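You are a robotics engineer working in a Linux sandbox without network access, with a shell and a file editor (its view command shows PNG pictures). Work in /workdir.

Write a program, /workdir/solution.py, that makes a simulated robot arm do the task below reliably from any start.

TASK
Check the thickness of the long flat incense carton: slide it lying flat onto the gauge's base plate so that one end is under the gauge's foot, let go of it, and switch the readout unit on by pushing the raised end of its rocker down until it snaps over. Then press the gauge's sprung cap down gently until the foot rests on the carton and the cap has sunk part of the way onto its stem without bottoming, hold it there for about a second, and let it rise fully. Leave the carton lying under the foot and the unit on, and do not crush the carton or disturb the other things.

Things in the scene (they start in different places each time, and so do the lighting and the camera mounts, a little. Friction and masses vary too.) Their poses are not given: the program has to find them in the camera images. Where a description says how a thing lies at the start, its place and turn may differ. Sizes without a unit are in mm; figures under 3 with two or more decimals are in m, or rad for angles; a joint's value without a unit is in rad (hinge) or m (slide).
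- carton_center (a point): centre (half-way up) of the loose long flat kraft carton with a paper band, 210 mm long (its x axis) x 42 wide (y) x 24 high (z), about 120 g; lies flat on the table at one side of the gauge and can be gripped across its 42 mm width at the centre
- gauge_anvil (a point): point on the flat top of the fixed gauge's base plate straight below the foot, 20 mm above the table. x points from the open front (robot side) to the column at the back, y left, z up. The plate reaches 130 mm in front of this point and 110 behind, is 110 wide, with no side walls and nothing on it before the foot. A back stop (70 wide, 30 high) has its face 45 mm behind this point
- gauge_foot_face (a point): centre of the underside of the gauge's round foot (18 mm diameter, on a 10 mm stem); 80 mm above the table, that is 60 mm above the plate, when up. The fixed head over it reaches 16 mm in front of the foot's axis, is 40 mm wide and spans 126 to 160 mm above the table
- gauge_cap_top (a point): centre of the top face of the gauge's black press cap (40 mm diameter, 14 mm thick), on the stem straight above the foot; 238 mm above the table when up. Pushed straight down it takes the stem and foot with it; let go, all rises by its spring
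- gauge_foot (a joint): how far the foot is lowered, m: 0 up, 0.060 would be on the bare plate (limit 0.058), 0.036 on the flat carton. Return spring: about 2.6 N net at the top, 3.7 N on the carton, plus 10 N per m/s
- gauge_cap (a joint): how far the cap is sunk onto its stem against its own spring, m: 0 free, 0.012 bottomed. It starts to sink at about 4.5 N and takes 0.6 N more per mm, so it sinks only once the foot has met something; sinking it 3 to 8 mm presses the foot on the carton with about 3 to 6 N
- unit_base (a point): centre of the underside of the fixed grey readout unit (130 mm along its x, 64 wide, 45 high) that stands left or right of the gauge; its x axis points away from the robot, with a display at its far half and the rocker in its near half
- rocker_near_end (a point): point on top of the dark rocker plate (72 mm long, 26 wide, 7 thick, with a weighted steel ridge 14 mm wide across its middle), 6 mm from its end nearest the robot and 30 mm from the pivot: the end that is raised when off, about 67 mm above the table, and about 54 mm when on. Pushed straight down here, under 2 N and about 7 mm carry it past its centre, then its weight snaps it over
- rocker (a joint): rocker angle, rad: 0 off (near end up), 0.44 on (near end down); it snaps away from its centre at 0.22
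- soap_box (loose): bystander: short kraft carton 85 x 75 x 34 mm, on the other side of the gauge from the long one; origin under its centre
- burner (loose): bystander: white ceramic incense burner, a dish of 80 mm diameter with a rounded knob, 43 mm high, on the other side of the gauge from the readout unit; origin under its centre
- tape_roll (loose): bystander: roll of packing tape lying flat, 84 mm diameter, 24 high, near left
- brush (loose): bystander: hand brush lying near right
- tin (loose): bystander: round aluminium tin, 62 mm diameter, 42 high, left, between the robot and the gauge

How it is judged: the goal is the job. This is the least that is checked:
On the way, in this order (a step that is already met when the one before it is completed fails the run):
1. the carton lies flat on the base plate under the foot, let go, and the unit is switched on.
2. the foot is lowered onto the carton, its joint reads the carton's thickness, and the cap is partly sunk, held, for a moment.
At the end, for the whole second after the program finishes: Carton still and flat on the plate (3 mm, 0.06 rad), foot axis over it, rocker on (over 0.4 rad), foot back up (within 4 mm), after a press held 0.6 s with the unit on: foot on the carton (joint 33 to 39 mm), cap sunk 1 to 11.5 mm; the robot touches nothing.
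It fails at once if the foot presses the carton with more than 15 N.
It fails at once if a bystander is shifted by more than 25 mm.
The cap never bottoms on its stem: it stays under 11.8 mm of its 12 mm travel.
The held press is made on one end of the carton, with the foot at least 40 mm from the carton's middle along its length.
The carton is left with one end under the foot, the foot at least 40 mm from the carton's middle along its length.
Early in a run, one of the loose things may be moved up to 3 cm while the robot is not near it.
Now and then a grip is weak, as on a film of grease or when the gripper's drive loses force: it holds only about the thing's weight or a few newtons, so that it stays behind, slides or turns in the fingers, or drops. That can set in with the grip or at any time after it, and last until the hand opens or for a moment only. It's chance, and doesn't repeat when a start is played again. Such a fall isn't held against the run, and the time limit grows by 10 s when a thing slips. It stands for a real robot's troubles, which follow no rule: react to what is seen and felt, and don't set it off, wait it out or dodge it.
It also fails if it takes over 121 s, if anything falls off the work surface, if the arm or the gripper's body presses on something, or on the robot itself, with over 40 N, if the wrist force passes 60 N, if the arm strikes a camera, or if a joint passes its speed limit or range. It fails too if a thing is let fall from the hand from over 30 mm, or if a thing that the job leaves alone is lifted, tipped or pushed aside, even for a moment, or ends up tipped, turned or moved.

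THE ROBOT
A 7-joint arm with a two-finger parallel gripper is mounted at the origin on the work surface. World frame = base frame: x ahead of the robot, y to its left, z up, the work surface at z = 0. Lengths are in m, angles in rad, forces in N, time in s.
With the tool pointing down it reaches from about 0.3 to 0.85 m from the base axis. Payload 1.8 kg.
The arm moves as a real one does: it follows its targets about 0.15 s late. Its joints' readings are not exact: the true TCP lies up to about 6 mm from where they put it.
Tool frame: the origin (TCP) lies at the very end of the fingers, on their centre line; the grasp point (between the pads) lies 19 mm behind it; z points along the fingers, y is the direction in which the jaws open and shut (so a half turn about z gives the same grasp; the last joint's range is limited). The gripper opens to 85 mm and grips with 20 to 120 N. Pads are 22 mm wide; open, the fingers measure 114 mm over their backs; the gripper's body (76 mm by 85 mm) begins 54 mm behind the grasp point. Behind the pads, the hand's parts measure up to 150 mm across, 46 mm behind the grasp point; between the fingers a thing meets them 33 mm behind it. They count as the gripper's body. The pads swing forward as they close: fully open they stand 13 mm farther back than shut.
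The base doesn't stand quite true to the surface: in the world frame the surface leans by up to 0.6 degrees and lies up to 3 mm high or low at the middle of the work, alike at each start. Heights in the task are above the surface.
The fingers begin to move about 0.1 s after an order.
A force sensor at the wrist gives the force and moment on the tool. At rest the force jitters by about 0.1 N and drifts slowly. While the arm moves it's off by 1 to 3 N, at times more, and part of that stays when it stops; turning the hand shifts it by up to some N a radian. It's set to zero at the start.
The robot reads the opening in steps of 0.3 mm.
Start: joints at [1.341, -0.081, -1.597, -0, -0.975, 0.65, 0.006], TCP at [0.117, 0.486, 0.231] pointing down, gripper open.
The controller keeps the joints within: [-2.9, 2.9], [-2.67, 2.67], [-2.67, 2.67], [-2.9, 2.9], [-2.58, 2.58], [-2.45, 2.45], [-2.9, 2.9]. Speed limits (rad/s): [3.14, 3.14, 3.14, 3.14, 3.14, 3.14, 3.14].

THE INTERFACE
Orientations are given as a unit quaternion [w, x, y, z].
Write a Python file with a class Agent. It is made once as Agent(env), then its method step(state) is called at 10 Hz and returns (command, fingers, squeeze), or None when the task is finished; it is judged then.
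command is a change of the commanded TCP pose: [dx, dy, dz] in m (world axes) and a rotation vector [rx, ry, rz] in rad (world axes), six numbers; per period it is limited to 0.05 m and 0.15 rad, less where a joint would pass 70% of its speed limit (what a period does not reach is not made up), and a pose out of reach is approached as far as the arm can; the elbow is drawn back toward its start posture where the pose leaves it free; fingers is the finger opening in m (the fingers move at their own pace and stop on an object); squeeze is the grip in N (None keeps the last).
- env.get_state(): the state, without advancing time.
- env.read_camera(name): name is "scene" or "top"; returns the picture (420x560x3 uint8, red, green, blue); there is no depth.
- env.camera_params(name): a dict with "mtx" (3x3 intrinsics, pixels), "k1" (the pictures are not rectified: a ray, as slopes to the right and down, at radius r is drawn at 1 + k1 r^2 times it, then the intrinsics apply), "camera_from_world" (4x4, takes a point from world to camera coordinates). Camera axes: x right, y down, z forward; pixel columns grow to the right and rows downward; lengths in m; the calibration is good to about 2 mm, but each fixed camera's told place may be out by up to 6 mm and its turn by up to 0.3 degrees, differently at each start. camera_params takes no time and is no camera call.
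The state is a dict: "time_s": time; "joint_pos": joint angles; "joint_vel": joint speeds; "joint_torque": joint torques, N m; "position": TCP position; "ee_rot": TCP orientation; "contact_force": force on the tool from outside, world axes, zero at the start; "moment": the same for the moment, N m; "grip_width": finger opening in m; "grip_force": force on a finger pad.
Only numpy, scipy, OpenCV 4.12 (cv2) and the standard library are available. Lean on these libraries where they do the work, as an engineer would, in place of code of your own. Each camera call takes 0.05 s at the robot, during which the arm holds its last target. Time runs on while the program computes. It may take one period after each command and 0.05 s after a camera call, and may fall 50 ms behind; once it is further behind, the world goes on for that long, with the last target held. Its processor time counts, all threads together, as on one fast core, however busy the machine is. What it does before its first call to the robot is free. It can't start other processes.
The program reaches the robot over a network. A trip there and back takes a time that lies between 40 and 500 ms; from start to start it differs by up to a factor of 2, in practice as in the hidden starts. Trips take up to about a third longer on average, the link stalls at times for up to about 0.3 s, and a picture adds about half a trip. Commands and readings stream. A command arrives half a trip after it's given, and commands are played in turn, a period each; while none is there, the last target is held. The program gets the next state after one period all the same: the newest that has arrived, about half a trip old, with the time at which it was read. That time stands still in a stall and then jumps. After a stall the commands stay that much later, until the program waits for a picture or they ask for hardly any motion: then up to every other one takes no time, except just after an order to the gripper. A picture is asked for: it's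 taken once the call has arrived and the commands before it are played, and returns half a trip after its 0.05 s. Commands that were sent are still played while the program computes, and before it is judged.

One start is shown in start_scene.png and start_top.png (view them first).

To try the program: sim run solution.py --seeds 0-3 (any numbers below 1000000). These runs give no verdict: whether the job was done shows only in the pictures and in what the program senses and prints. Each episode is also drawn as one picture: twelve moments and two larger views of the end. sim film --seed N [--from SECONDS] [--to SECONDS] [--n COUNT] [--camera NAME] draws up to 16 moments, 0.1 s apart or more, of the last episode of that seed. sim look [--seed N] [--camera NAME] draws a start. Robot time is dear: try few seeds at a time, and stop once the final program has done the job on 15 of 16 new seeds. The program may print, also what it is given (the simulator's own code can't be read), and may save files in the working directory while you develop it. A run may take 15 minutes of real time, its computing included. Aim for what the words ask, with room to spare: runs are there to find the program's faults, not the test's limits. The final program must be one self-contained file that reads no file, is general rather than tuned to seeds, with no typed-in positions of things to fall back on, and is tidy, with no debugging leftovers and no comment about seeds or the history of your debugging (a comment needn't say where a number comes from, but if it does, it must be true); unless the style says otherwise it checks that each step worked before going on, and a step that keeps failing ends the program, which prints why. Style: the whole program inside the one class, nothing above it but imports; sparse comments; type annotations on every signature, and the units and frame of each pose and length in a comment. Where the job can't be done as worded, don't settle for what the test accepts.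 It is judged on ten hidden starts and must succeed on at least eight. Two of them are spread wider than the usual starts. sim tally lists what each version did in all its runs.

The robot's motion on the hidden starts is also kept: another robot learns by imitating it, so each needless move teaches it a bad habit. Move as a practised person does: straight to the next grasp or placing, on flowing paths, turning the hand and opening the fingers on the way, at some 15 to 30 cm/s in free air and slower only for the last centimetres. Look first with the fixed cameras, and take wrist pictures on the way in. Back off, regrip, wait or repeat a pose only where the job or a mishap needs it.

View /workdir/start_scene.png

View /workdir/start_top.png

```bash
cd /workdir; ls -la; sim --help; sim run --help; sim look --help; sim film --help; python -V; nproc
```

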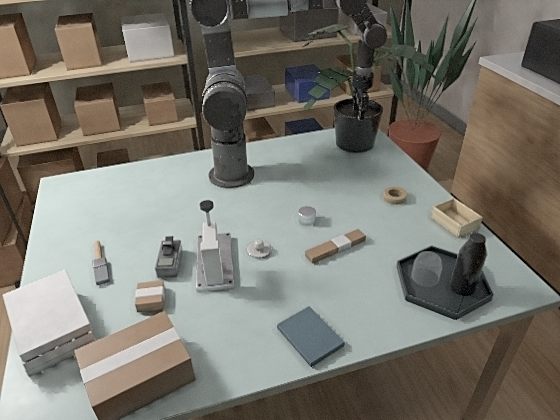

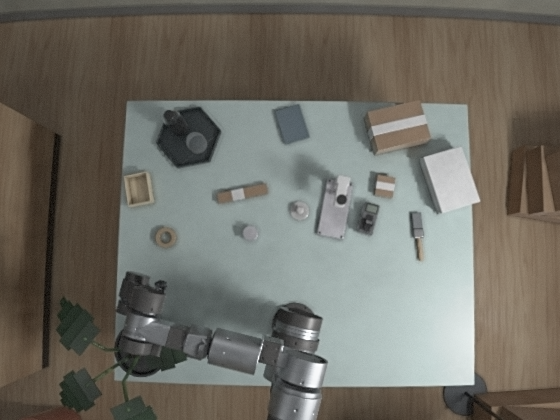

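```text
total 656
drwxr-xr-x  3 agent agent   4096 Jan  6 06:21 .
drwxr-xr-x 23 root  root    4096 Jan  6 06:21 ..
drwxr-xr-x  2 agent agent   4096 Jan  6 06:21 pics
-rw-r--r--  1 agent agent 355787 Jan  1  1970 start_scene.png
-rw-r--r--  1 agent agent 301275 Jan  1  1970 start_top.png
usage: sim [-h] {run,look,film,tally} ...

positional arguments:
  {run,look,film,tally}

options:
  -h, --help            show this help message and exit
usage: sim run [-h] [--seeds SEEDS] [--film] program

positional arguments:
  program

options:
  -h, --help     show this help message and exit
  --seeds SEEDS
  --film
usage: sim look [-h] [--seed SEED] [--camera CAMERA]

options:
  -h, --help       show this help message and exit
  --seed SEED
  --camera CAMERA
usage: sim film [-h] [--seed SEED] [--from START] [--to STOP] [--n N]
                [--camera CAMERA]

options:
  -h, --help       show this help message and exit
  --seed SEED
  --from START
  --to STOP
  --n N
  --camera CAMERA
Python 3.13.15
4
```

```bash
cd /workdir; sim look --seed 1; ls pics; sim tally; python -c "
import cv2
for n in ['scene','top']:
    im=cv2.imread(f'start_{n}.png')
    c=im[170:330,60:400] if n=='scene' else im[140:280,190:450]
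    cv2.imwrite(f'/tmp/z_{n}.png',cv2.resize(c,None,fx=4,fy=4,interpolation=cv2.INTER_CUBIC))
"
```

View /tmp/z_scene.png

View /tmp/z_top.png

```text
picture: /workdir/pics/look_1.png
look_1.png
no runs yet
```

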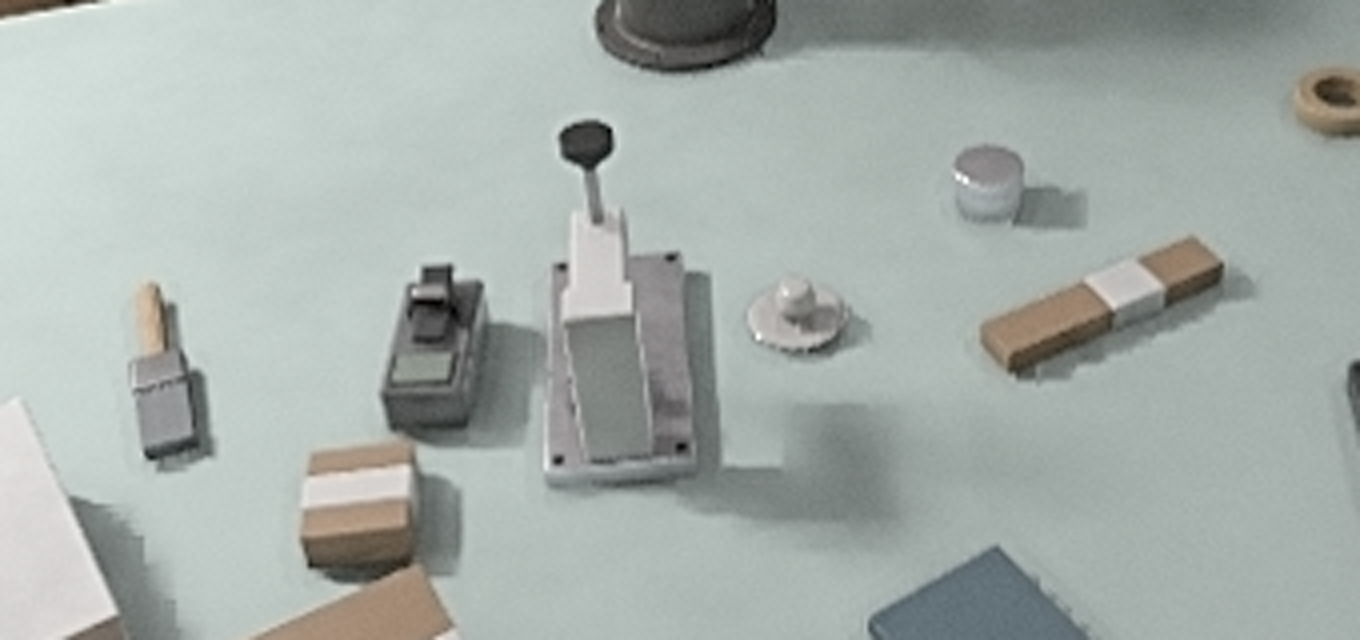

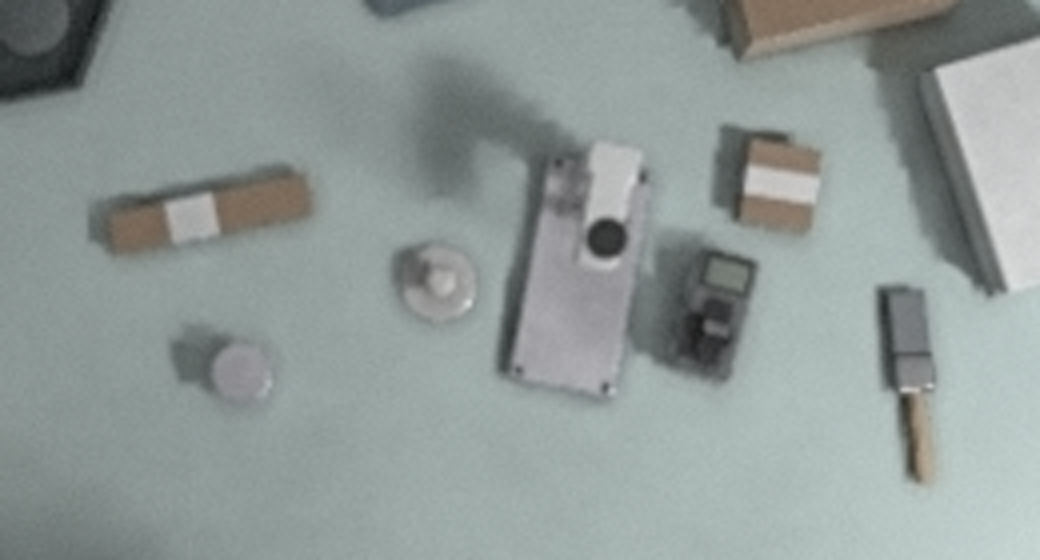

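View /workdir/pics/look_1.png

```bash
cd /workdir; sim look --seed 2 --camera top; sim look --seed 3 --camera scene; ls -la pics; python -c "
import cv2,glob
for f in glob.glob('pics/*'): print(f,cv2.imread(f).shape)"; pip list 2>/dev/null
```

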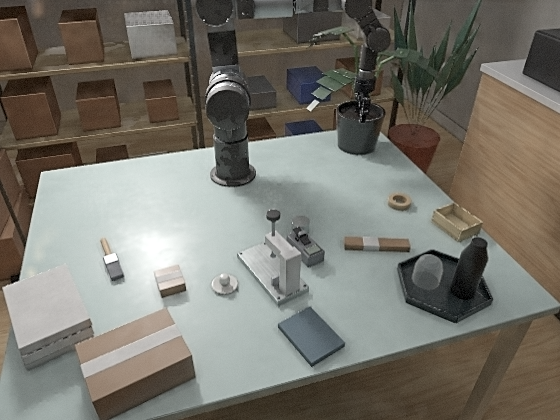

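```text
picture: /workdir/pics/look_2.png
picture: /workdir/pics/look_3.png
total 996
drwxr-xr-x 2 agent agent   4096 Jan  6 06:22 .
drwxr-xr-x 3 agent agent   4096 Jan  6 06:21 ..
-rw-r--r-- 1 agent agent 356217 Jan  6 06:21 look_1.png
-rw-r--r-- 1 agent agent 296409 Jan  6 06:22 look_2.png
-rw-r--r-- 1 agent agent 353184 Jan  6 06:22 look_3.png
pics/look_3.png (420, 560, 3)
pics/look_1.png (420, 560, 3)
pics/look_2.png (420, 560, 3)
```

```bash
cd /workdir; mkdir -p data; cat > capture.py <<'E'
import numpy as np, pickle, time, os
class Agent:
    def __init__(self, env):
        self.env=env
    def step(self, state):
        e=self.env
        d={'state':state}
        for n in ('scene','top'):
            d[n]=e.read_camera(n); d[n+'_p']=e.camera_params(n)
            print(n, e.get_state()['time_s'])
        d['top2']=e.read_camera('top')
        k=len([f for f in os.listdir('/workdir/data') if f.endswith('.pkl')])
        pickle.dump(d,open(f'/workdir/data/cap_{time.time():.3f}.pkl','wb'))
        print(state); print(d['scene_p'],d['top_p'])
        return None
E
time sim run capture.py --seeds 0-1; ls data pics
```

```text
seed 0: ran (2.5 s)
  peaks (forces smoothed over 0.04 s; joint_speed as a share of its limit): {'wrist_N': 0.78, 'joint_speed': 0.01}
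  printed:
    scene 0.275
    top 0.6833
    {'time_s': 0.0, 'joint_pos': array([ 1.34113955e+00, -7.57716884e-02, -1.60906219e+00,  1.27143603e-03,
           -9.77241511e-01,  6.50364234e-01,  6.20691703e-03]), 'joint_vel': array([-0.00189678,  0.01976113, -0.03287662,  0.00453267, -0.01135437,
            0.00768804,  0.00042994]), 'joint_torque': array([  0.04106831, -33.5981093 ,  36.95375864,  -1.68335213,
             2.15488864,   0.05207247,   0.04045322]), 'position': array([0.11486199, 0.48014981, 0.22216721]), 'ee_rot': array([ 0.005525  ,  0.78533724,  0.61899262, -0.00793926]), 'contact_force': array([0., 0., 0.]), 'moment': array([-0.00353201, -0.00228463, -0.0053127 ]), 'grip_force': 0.0, 'grip_width': 0.085424}
    {'mtx': array([[458.88826966,   0.        , 276.54301856],
           [  0.        , 458.88826966, 209.12415564],
           [  0.        ,   0.        ,   1.        ]]), 'k1': -0.030174160691850027, 'camera_from_world': array([[ 2.71126646e-01,  9.62543675e-01, -1.23637836e-04,
            -1.59981287e-01],
           [ 5.93664461e-01, -1.67322872e-01, -7.87124872e-01,
            -1.49929654e-01],
           [-7.57662755e-01,  2.13337127e-01, -6.16793661e-01,
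             1.86117459e+00],
           [ 0.00000000e+00,  0.00000000e+00,  0.00000000e+00,
             1.00000000e+00]])} {'mtx': array([[449.2061981 ,   0.        , 285.14180445],
           [  0.        , 449.2061981 , 206.95930688],
           [  0.        ,   0.        ,   1.        ]]), 'k1': -0.11610906802121647, 'camera_from_world': array([[-0.00734697, -0.99994917,  0.00690441,  0.02202679],
           [-0.99259736,  0.00645554, -0.1212799 ,  0.49046451],
           [ 0.12122917, -0.00774434, -0.99259434,  1.78784393],
           [ 0.        ,  0.        ,  0.        ,  1.        ]])}
seed 1: ran (2.56 s)
  peaks (forces smoothed over 0.04 s; joint_speed as a share of its limit): {'wrist_N': 0.78, 'joint_speed': 0.01}
  printed:
    scene 0.275
    top 0.7167
    {'time_s': 0.0, 'joint_pos': array([ 1.34114372e+00, -7.57678614e-02, -1.60906802e+00,  1.26727938e-03,
           -9.77240331e-01,  6.50375279e-01,  6.19866306e-03]), 'joint_vel': array([-0.00176253,  0.02010209, -0.031125  ,  0.00532692, -0.01123912,
            0.00699115,  0.00069297]), 'joint_torque': array([  0.04696218, -33.5542533 ,  36.97484182,  -1.63114647,
             2.19395501,   0.06891625,   0.03976655]), 'position': array([0.11486041, 0.48014409, 0.22216253]), 'ee_rot': array([ 0.0055327 ,  0.78533338,  0.61899737, -0.0079456 ]), 'contact_force': array([0., 0., 0.]), 'moment': array([ 0.00524263, -0.01199489,  0.00354881]), 'grip_force': 0.0, 'grip_width': 0.085424}
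    {'mtx': array([[458.88826966,   0.        , 276.54301856],
           [  0.        , 458.88826966, 209.12415564],
           [  0.        ,   0.        ,   1.        ]]), 'k1': -0.030174160691850027, 'camera_from_world': array([[ 0.29214683,  0.95636804,  0.00322595, -0.1775282 ],
           [ 0.57511487, -0.17298633, -0.79957402, -0.14599758],
           [-0.764129  ,  0.23544831, -0.60055888,  1.84471229],
           [ 0.        ,  0.        ,  0.        ,  1.        ]])} {'mtx': array([[449.2061981 ,   0.        , 285.14180445],
           [  0.        , 449.2061981 , 206.95930688],
           [  0.        ,   0.        ,   1.        ]]), 'k1': -0.11610906802121647, 'camera_from_world': array([[-2.00428034e-02, -9.99798034e-01,  1.47573602e-03,
             4.57270460e-02],
           [-9.91681911e-01,  1.96923528e-02, -1.27197479e-01,
             4.85670336e-01],
           [ 1.27142729e-01, -4.01285478e-03, -9.91876315e-01,
             1.80785645e+00],
           [ 0.00000000e+00,  0.00000000e+00,  0.00000000e+00,
             1.00000000e+00]])}
2 run
data:
cap_1799216560.667.pkl
cap_1799216561.865.pkl

pics:
look_1.png
look_2.png
look_3.png

real	0m12.476s
user	0m0.074s
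sys	0m0.023s
```

```bash
cd /workdir; rm data/*; cat > capture.py <<'E'
import numpy as np, pickle, os
class Agent:
    def __init__(self, env):
        self.env=env
    def step(self, state):
        e=self.env
        d={'state':state}
        for n in ('scene','top'):
            d[n]=e.read_camera(n); d[n+'_p']=e.camera_params(n)
        pickle.dump(d,open('/workdir/data/last.pkl','wb'))
        return None
E
for s in $(seq 0 23); do sim run capture.py --seeds $s | head -1; mv data/last.pkl data/s$s.pkl; done
python -c "
import pickle,cv2,numpy as np
for n,sl in [('top',(slice(110,310),slice(130,470))),('scene',(slice(150,350),slice(60,480)))]:
  for h in range(2):
    ims=[pickle.load(open(f'data/s{s}.pkl','rb'))[n][sl][...,::-1] for s in range(12*h,12*h+12)]
    m=np.vstack([np.hstack(ims[i*3:i*3+3]) for i in range(4)])
    cv2.imwrite(f'/tmp/m_{n}{h}.png',cv2.resize(m,None,fx=1.5,fy=1.5,interpolation=cv2.INTER_CUBIC))
"
```

View /tmp/m_top0.png

View /tmp/m_top1.png

View /tmp/m_scene0.png

View /tmp/m_scene1.png

```text
seed 0: ran (2.1 s)
seed 1: ran (2.14 s)
seed 2: ran (2.01 s)
seed 3: ran (2.19 s)
seed 4: ran (2.0 s)
seed 5: ran (2.18 s)
seed 6: ran (2.14 s)
seed 7: ran (2.07 s)
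seed 8: ran (2.26 s)
seed 9: ran (2.33 s)
seed 10: ran (2.13 s)
seed 11: ran (1.99 s)
seed 12: ran (2.16 s)
seed 13: ran (1.99 s)
seed 14: ran (2.24 s)
seed 15: ran (2.1 s)
seed 16: ran (1.92 s)
seed 17: ran (2.17 s)
seed 18: ran (2.36 s)
seed 19: ran (1.96 s)
seed 20: ran (2.02 s)
seed 21: ran (2.28 s)
seed 22: ran (2.02 s)
seed 23: ran (2.29 s)
```

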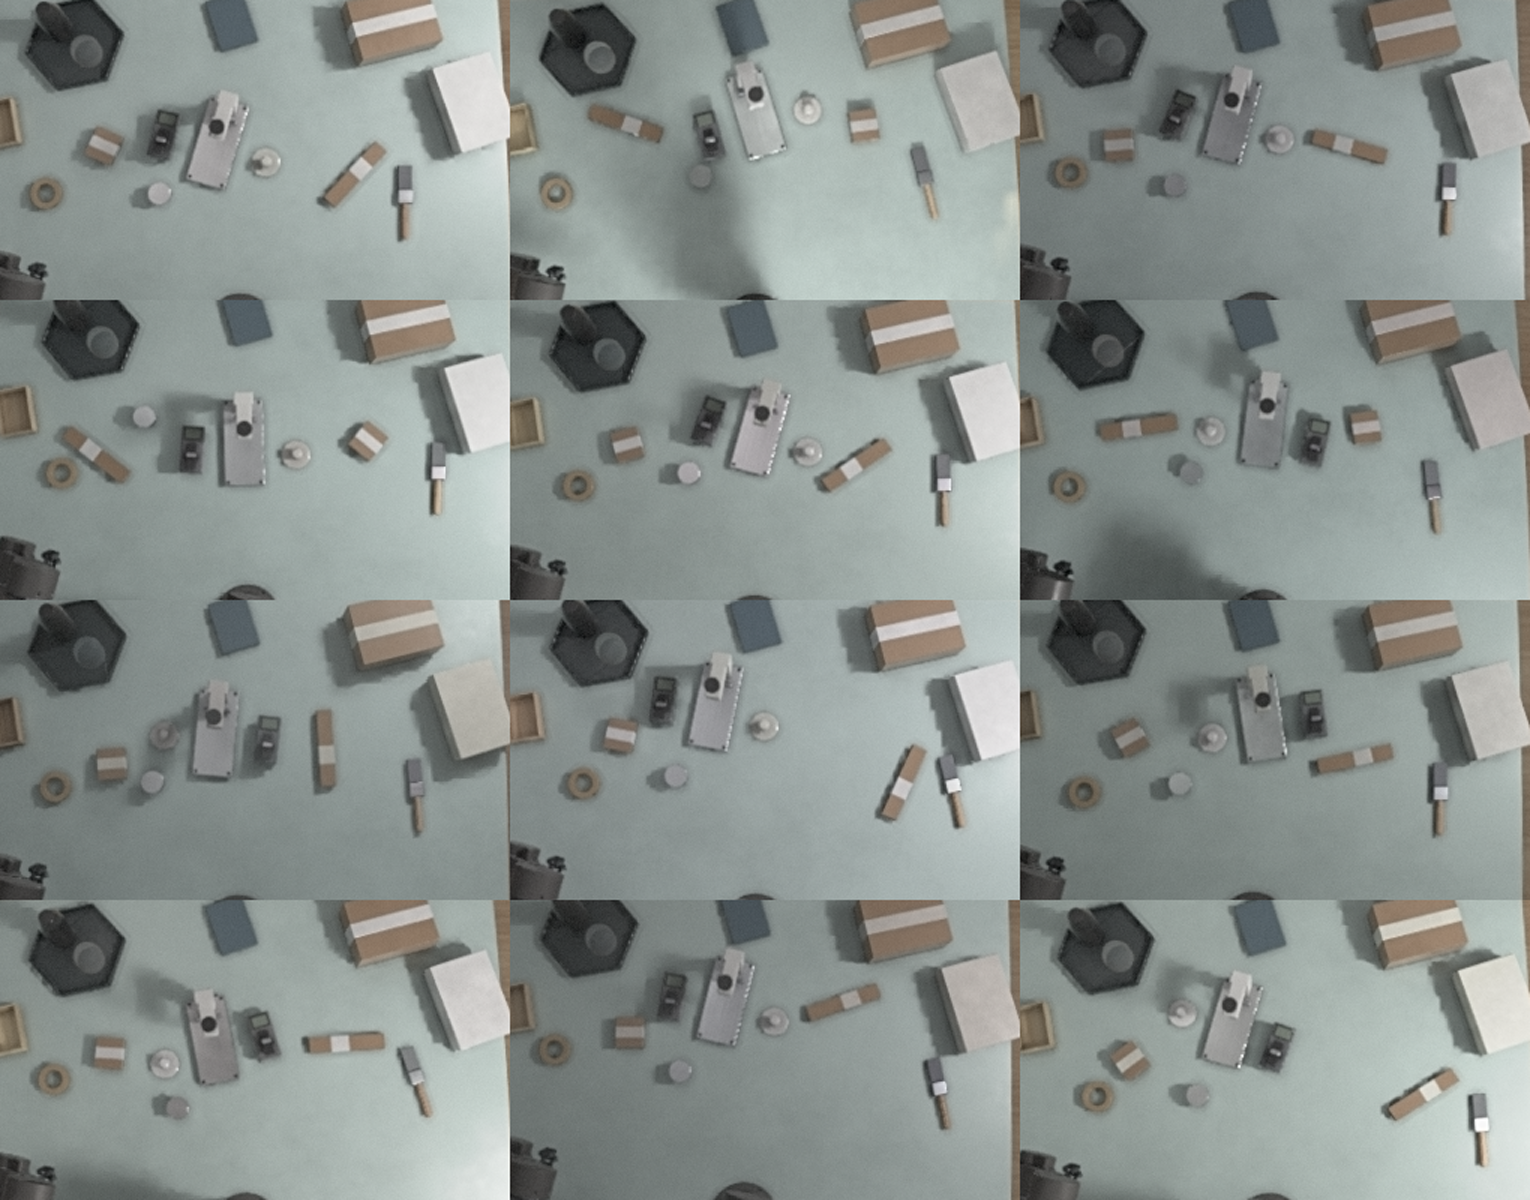

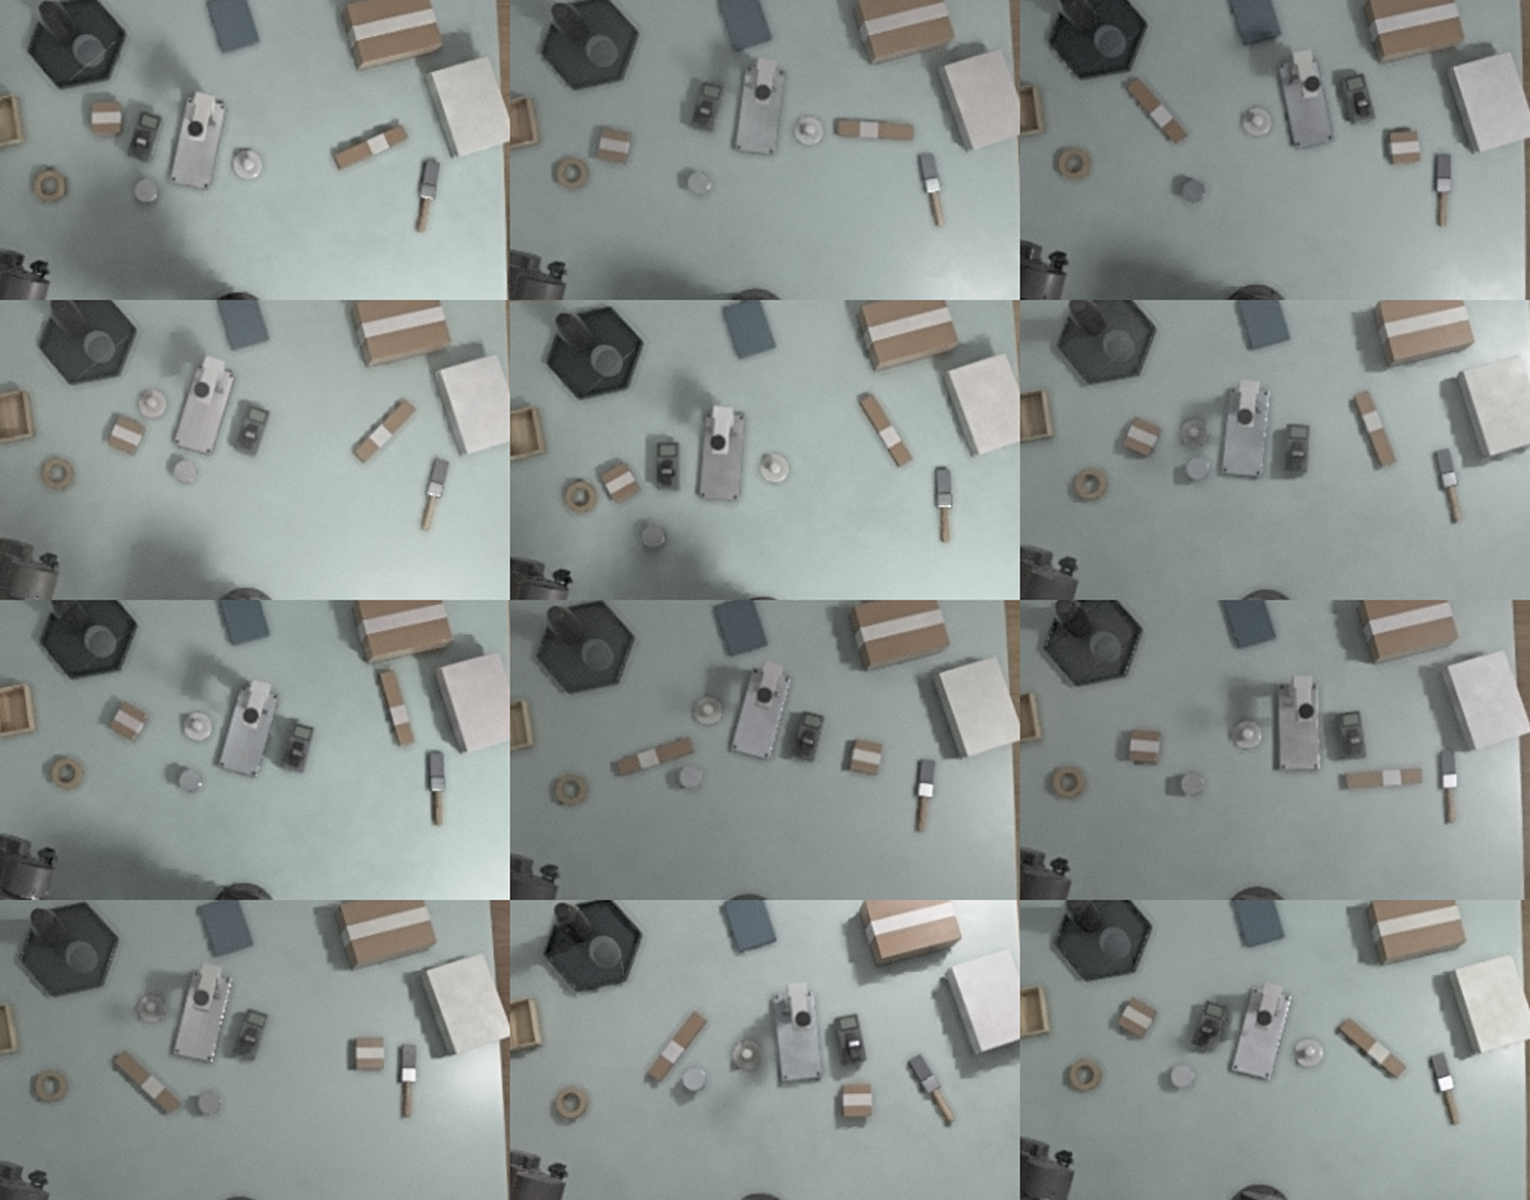

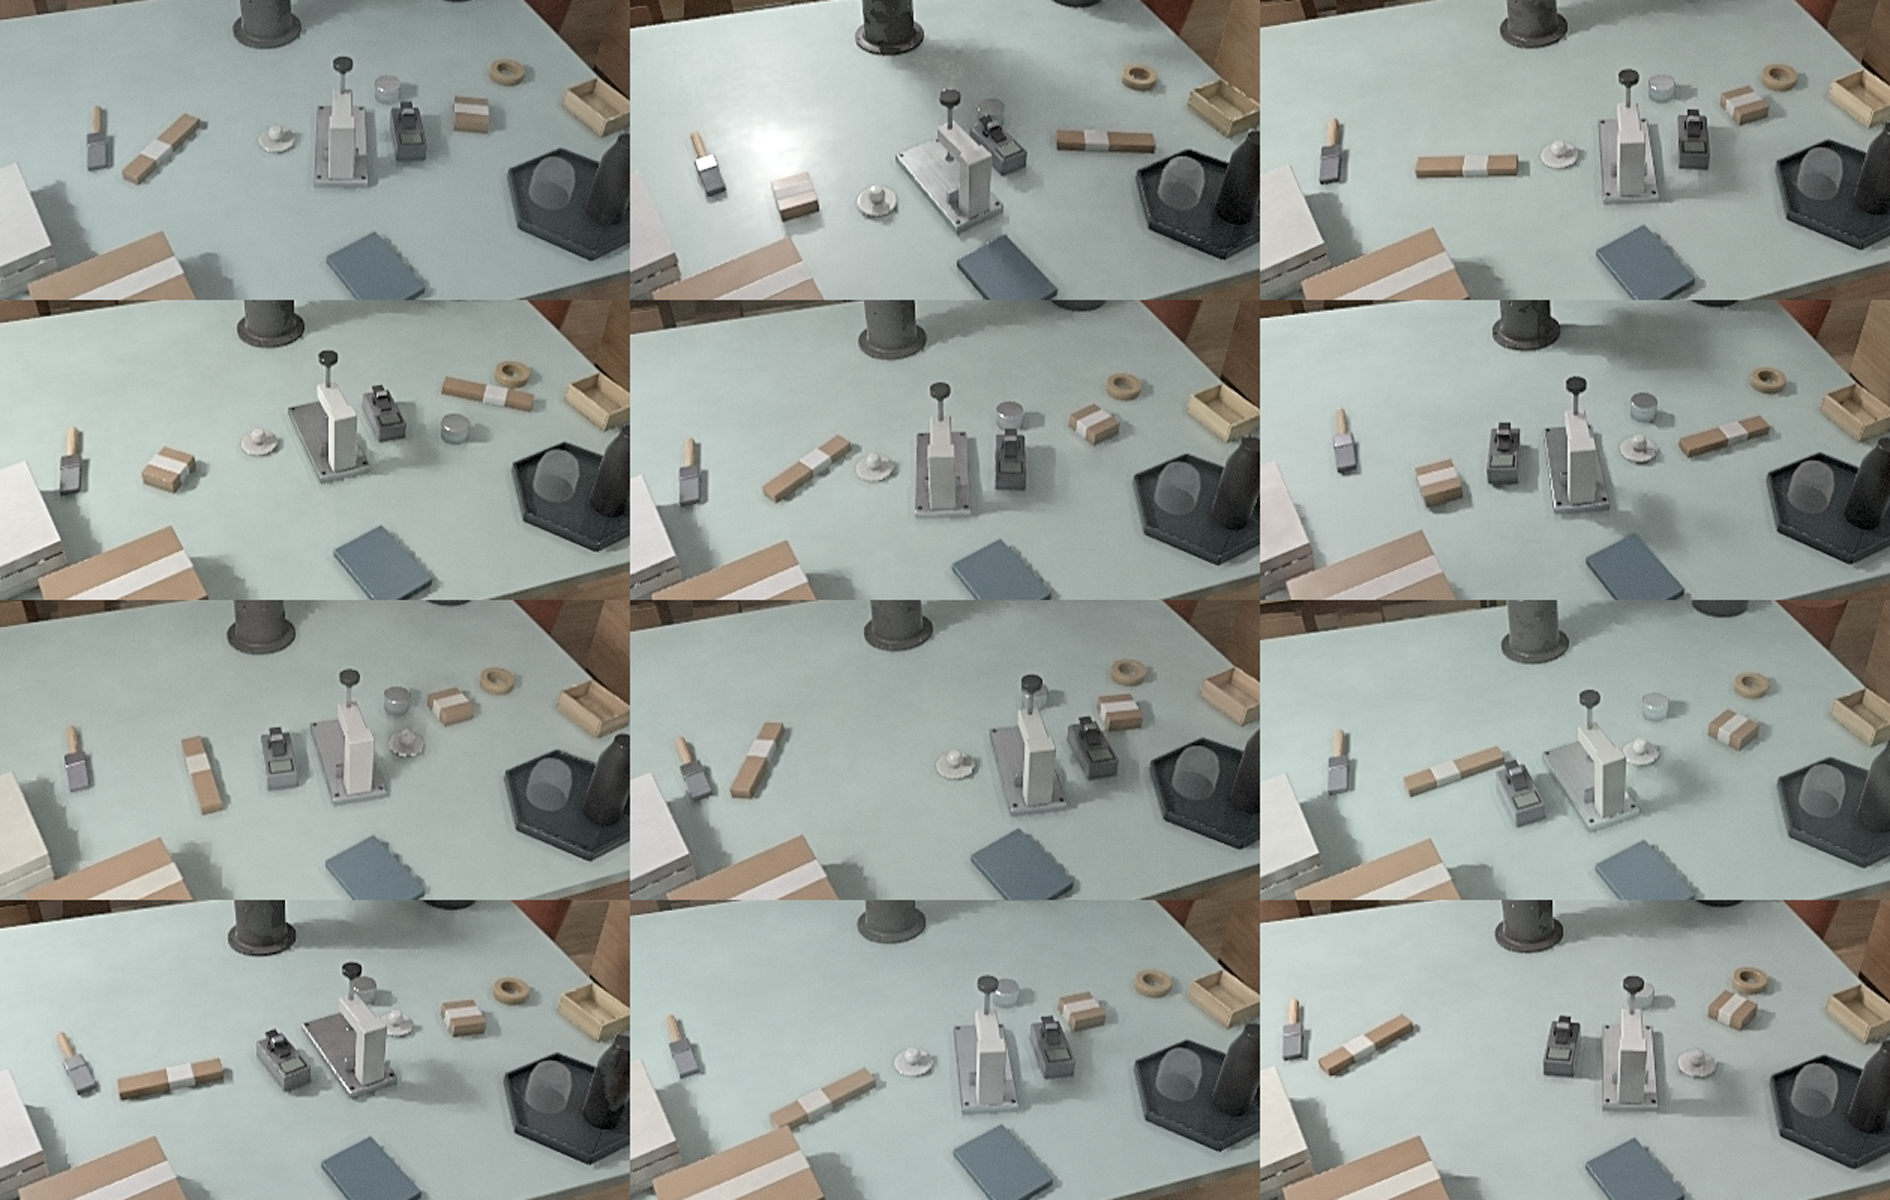

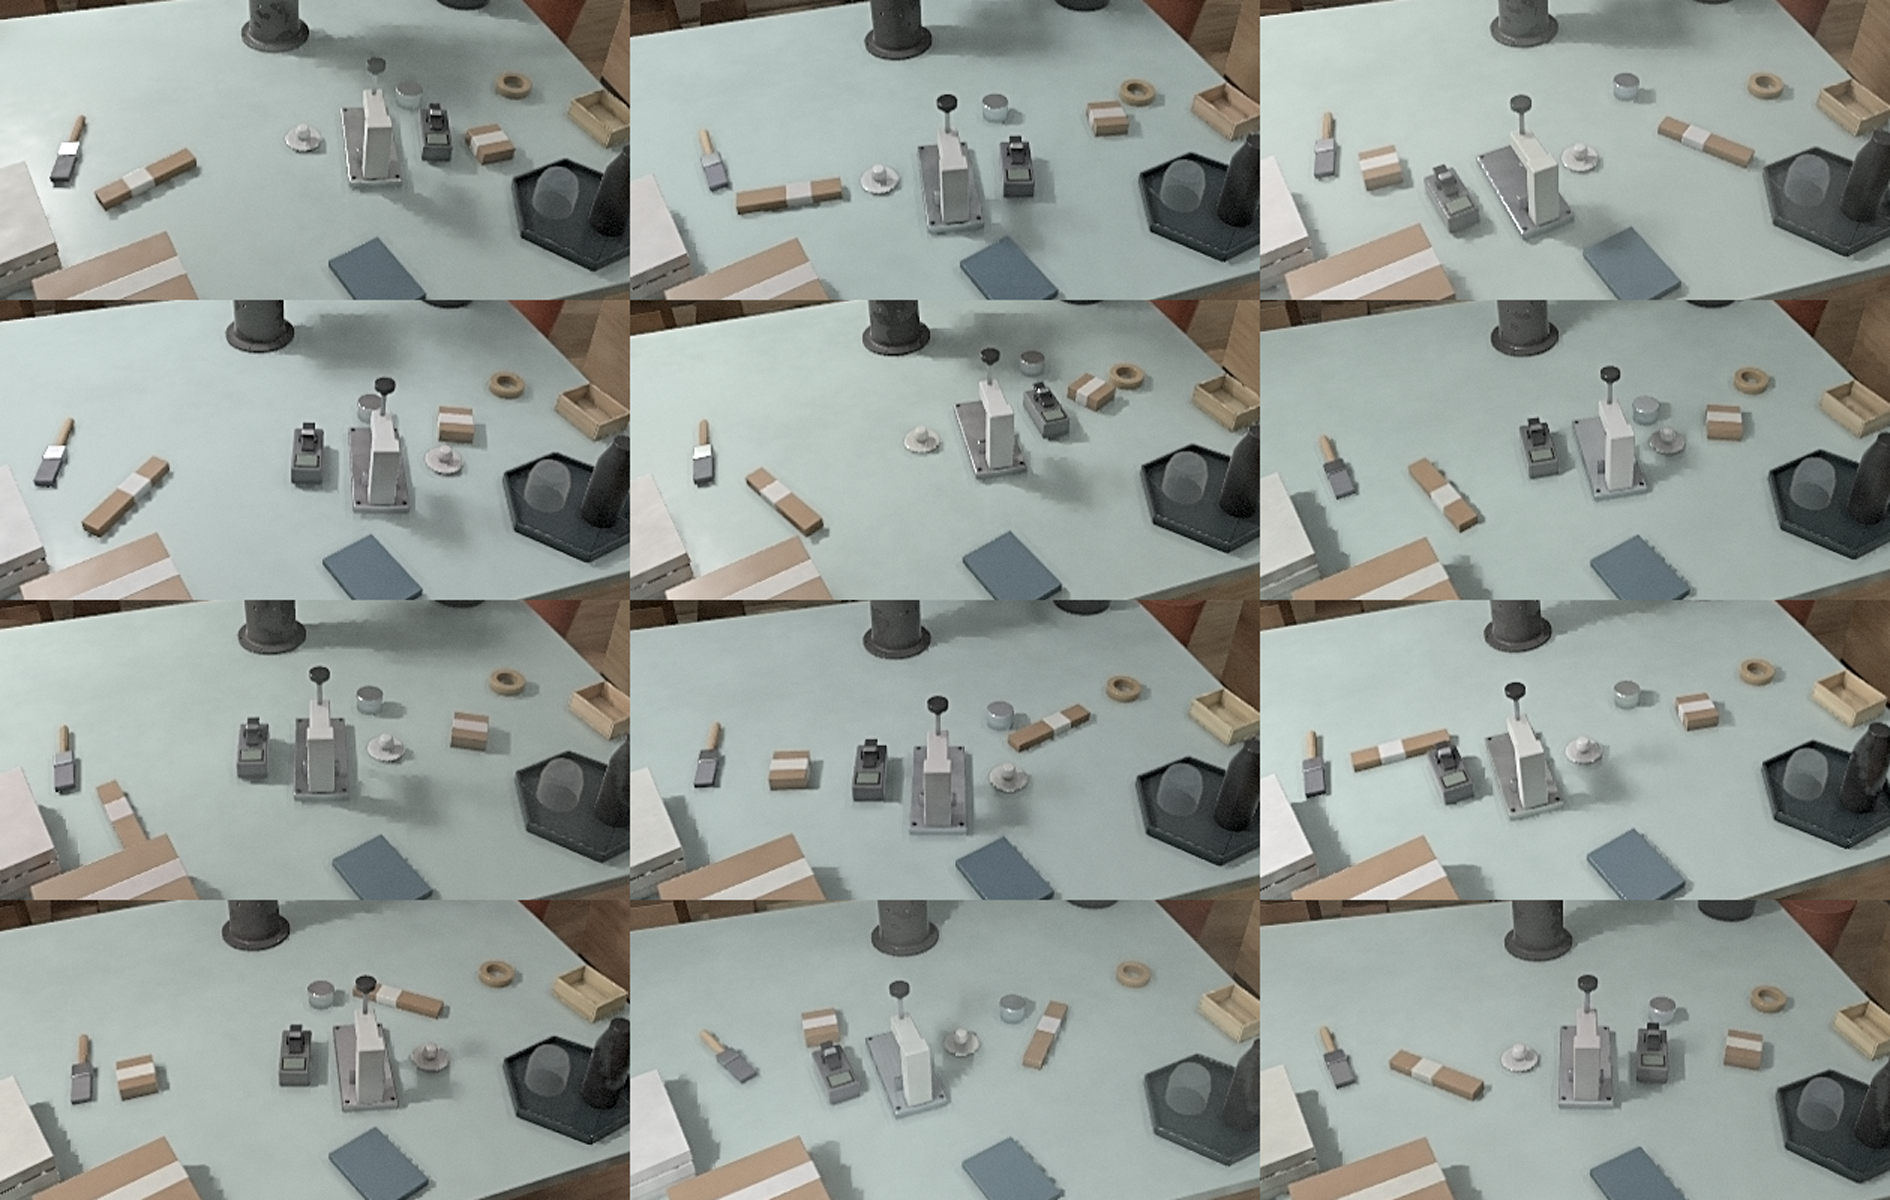

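```bash
cd /workdir; mkdir -p dev; cat > dev/u.py <<'E'
import pickle,cv2,numpy as np
def load(s): return pickle.load(open(f'/workdir/data/s{s}.pkl','rb'))
def proj(c,P):
    T=c['camera_from_world'];p=P@T[:3,:3].T+T[:3,3];s=p[...,:2]/p[...,2:]
    s=s*(1+c['k1']*(s*s).sum(-1,keepdims=True));K=c['mtx']
    return s*[K[0,0],K[1,1]]+K[:2,2]
def place(pose,P):
    c,s=np.cos(pose[2]),np.sin(pose[2]);R=np.array([[c,-s,0],[s,c,0],[0,0,1]])
    return P@R.T+[pose[0],pose[1],0]
def ortho(im,c,xs,ys,z,pose=(0,0,0)):
    X,Y=np.meshgrid(xs,ys,indexing='ij');uv=proj(c,place(pose,np.stack([X,Y,X*0+z],-1))).astype(np.float32)
    return cv2.remap(im,uv[...,0],uv[...,1],cv2.INTER_CUBIC)
E
cat > dev/a.py <<'E'
from u import *
xs=np.arange(.35,.85,.002);ys=np.arange(-.3,.3,.002)
out=[]
res={}
for s in range(24):
    d=load(s)
    r=[]
    for n in ('top','scene'):
        g=np.log(ortho(d[n],d[n+'_p'],xs,ys,.234).astype(np.float32).mean(-1)+10)
        r.append(cv2.GaussianBlur(g,(0,0),14)-cv2.GaussianBlur(g,(0,0),5))
    m=np.minimum(cv2.dilate(r[1],np.ones((15,15))),r[0])
    i,j=np.unravel_index(m.argmax(),m.shape)
    w=r[0][i-10:i+11,j-10:j+11];a,b=np.unravel_index(w.argmax(),w.shape);i+=a-10;j+=b-10
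    w=r[1][i-14:i+15,j-14:j+15];a,b=np.unravel_index(w.argmax(),w.shape)
    m2=m.copy();m2[max(i-25,0):i+25,max(j-25,0):j+25]=0
    T=d['scene_p']['camera_from_world']
    print(s,xs[i].round(3),ys[j].round(3),m.max().round(2),m2.max().round(2),(a-14)*2,(b-14)*2,(-T[:3,:3].T@T[:3,3]).round(2))
for s in (1,3,9,14):
    d=load(s)
    cv2.imwrite(f'/tmp/o{s}.png',cv2.resize(d['scene'][180:320,170:380,::-1],None,fx=4,fy=4,interpolation=cv2.INTER_CUBIC))
cv2.imwrite('/tmp/o.png',np.vstack([np.hstack([cv2.imread(f'/tmp/o{s}.png') for s in q]) for q in ((1,3),(9,14))]))
E
cd dev; python a.py
```

View /tmp/o.png

```text
0 0.512 0.06 0.48 0.19 -20 4 [ 1.54 -0.27  1.03]
1 0.588 0.004 0.44 0.28 28 -16 [ 1.55 -0.29  0.99]
2 0.584 0.078 0.5 0.19 6 2 [ 1.56 -0.26  1.02]
3 0.49 0.018 0.51 0.27 6 4 [ 1.56 -0.28  1.02]
4 0.546 -0.008 0.47 0.19 8 2 [ 1.56 -0.25  1.02]
5 0.554 -0.01 0.52 0.25 10 -6 [ 1.55 -0.28  1.02]
6 0.54 0.064 0.34 0.19 4 4 [ 1.54 -0.27  1.02]
7 0.608 0.122 0.46 0.13 -4 10 [ 1.54 -0.29  0.99]
8 0.578 -0.006 0.44 0.19 14 0 [ 1.58 -0.27  0.99]
9 0.528 0.086 0.52 0.21 -10 2 [ 1.55 -0.26  1.  ]
10 0.6 0.068 0.37 0.18 6 4 [ 1.55 -0.26  1.01]
11 0.562 0.098 0.51 0.22 18 -6 [ 1.54 -0.25  1.01]
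12 0.506 0.118 0.26 0.21 10 -4 [ 1.55 -0.26  1.03]
13 0.596 -0.016 0.43 0.2 4 -2 [ 1.57 -0.27  1.02]
14 0.6 -0.116 0.4 0.25 10 -2 [ 1.56 -0.28  1.01]
15 0.588 0.126 0.4 0.19 18 -6 [ 1.54 -0.29  1.  ]
16 0.482 0.096 0.45 0.2 28 6 [ 1.57 -0.27  1.  ]
17 0.522 0.072 0.39 0.27 28 -10 [ 1.56 -0.28  1.02]
18 0.52 0.002 0.5 0.2 10 2 [ 1.56 -0.26  1.  ]
19 0.6 -0.028 0.48 0.21 -8 -4 [ 1.57 -0.27  1.01]
20 0.538 -0.12 0.56 0.24 2 6 [ 1.55 -0.28  1.03]
21 0.6 0.096 0.36 0.17 -12 -4 [ 1.54 -0.29  1.03]
22 0.522 -0.106 0.42 0.18 -4 8 [ 1.55 -0.25  1.02]
23 0.518 0.0 0.52 0.25 -4 10 [ 1.55 -0.26  1.01]
```

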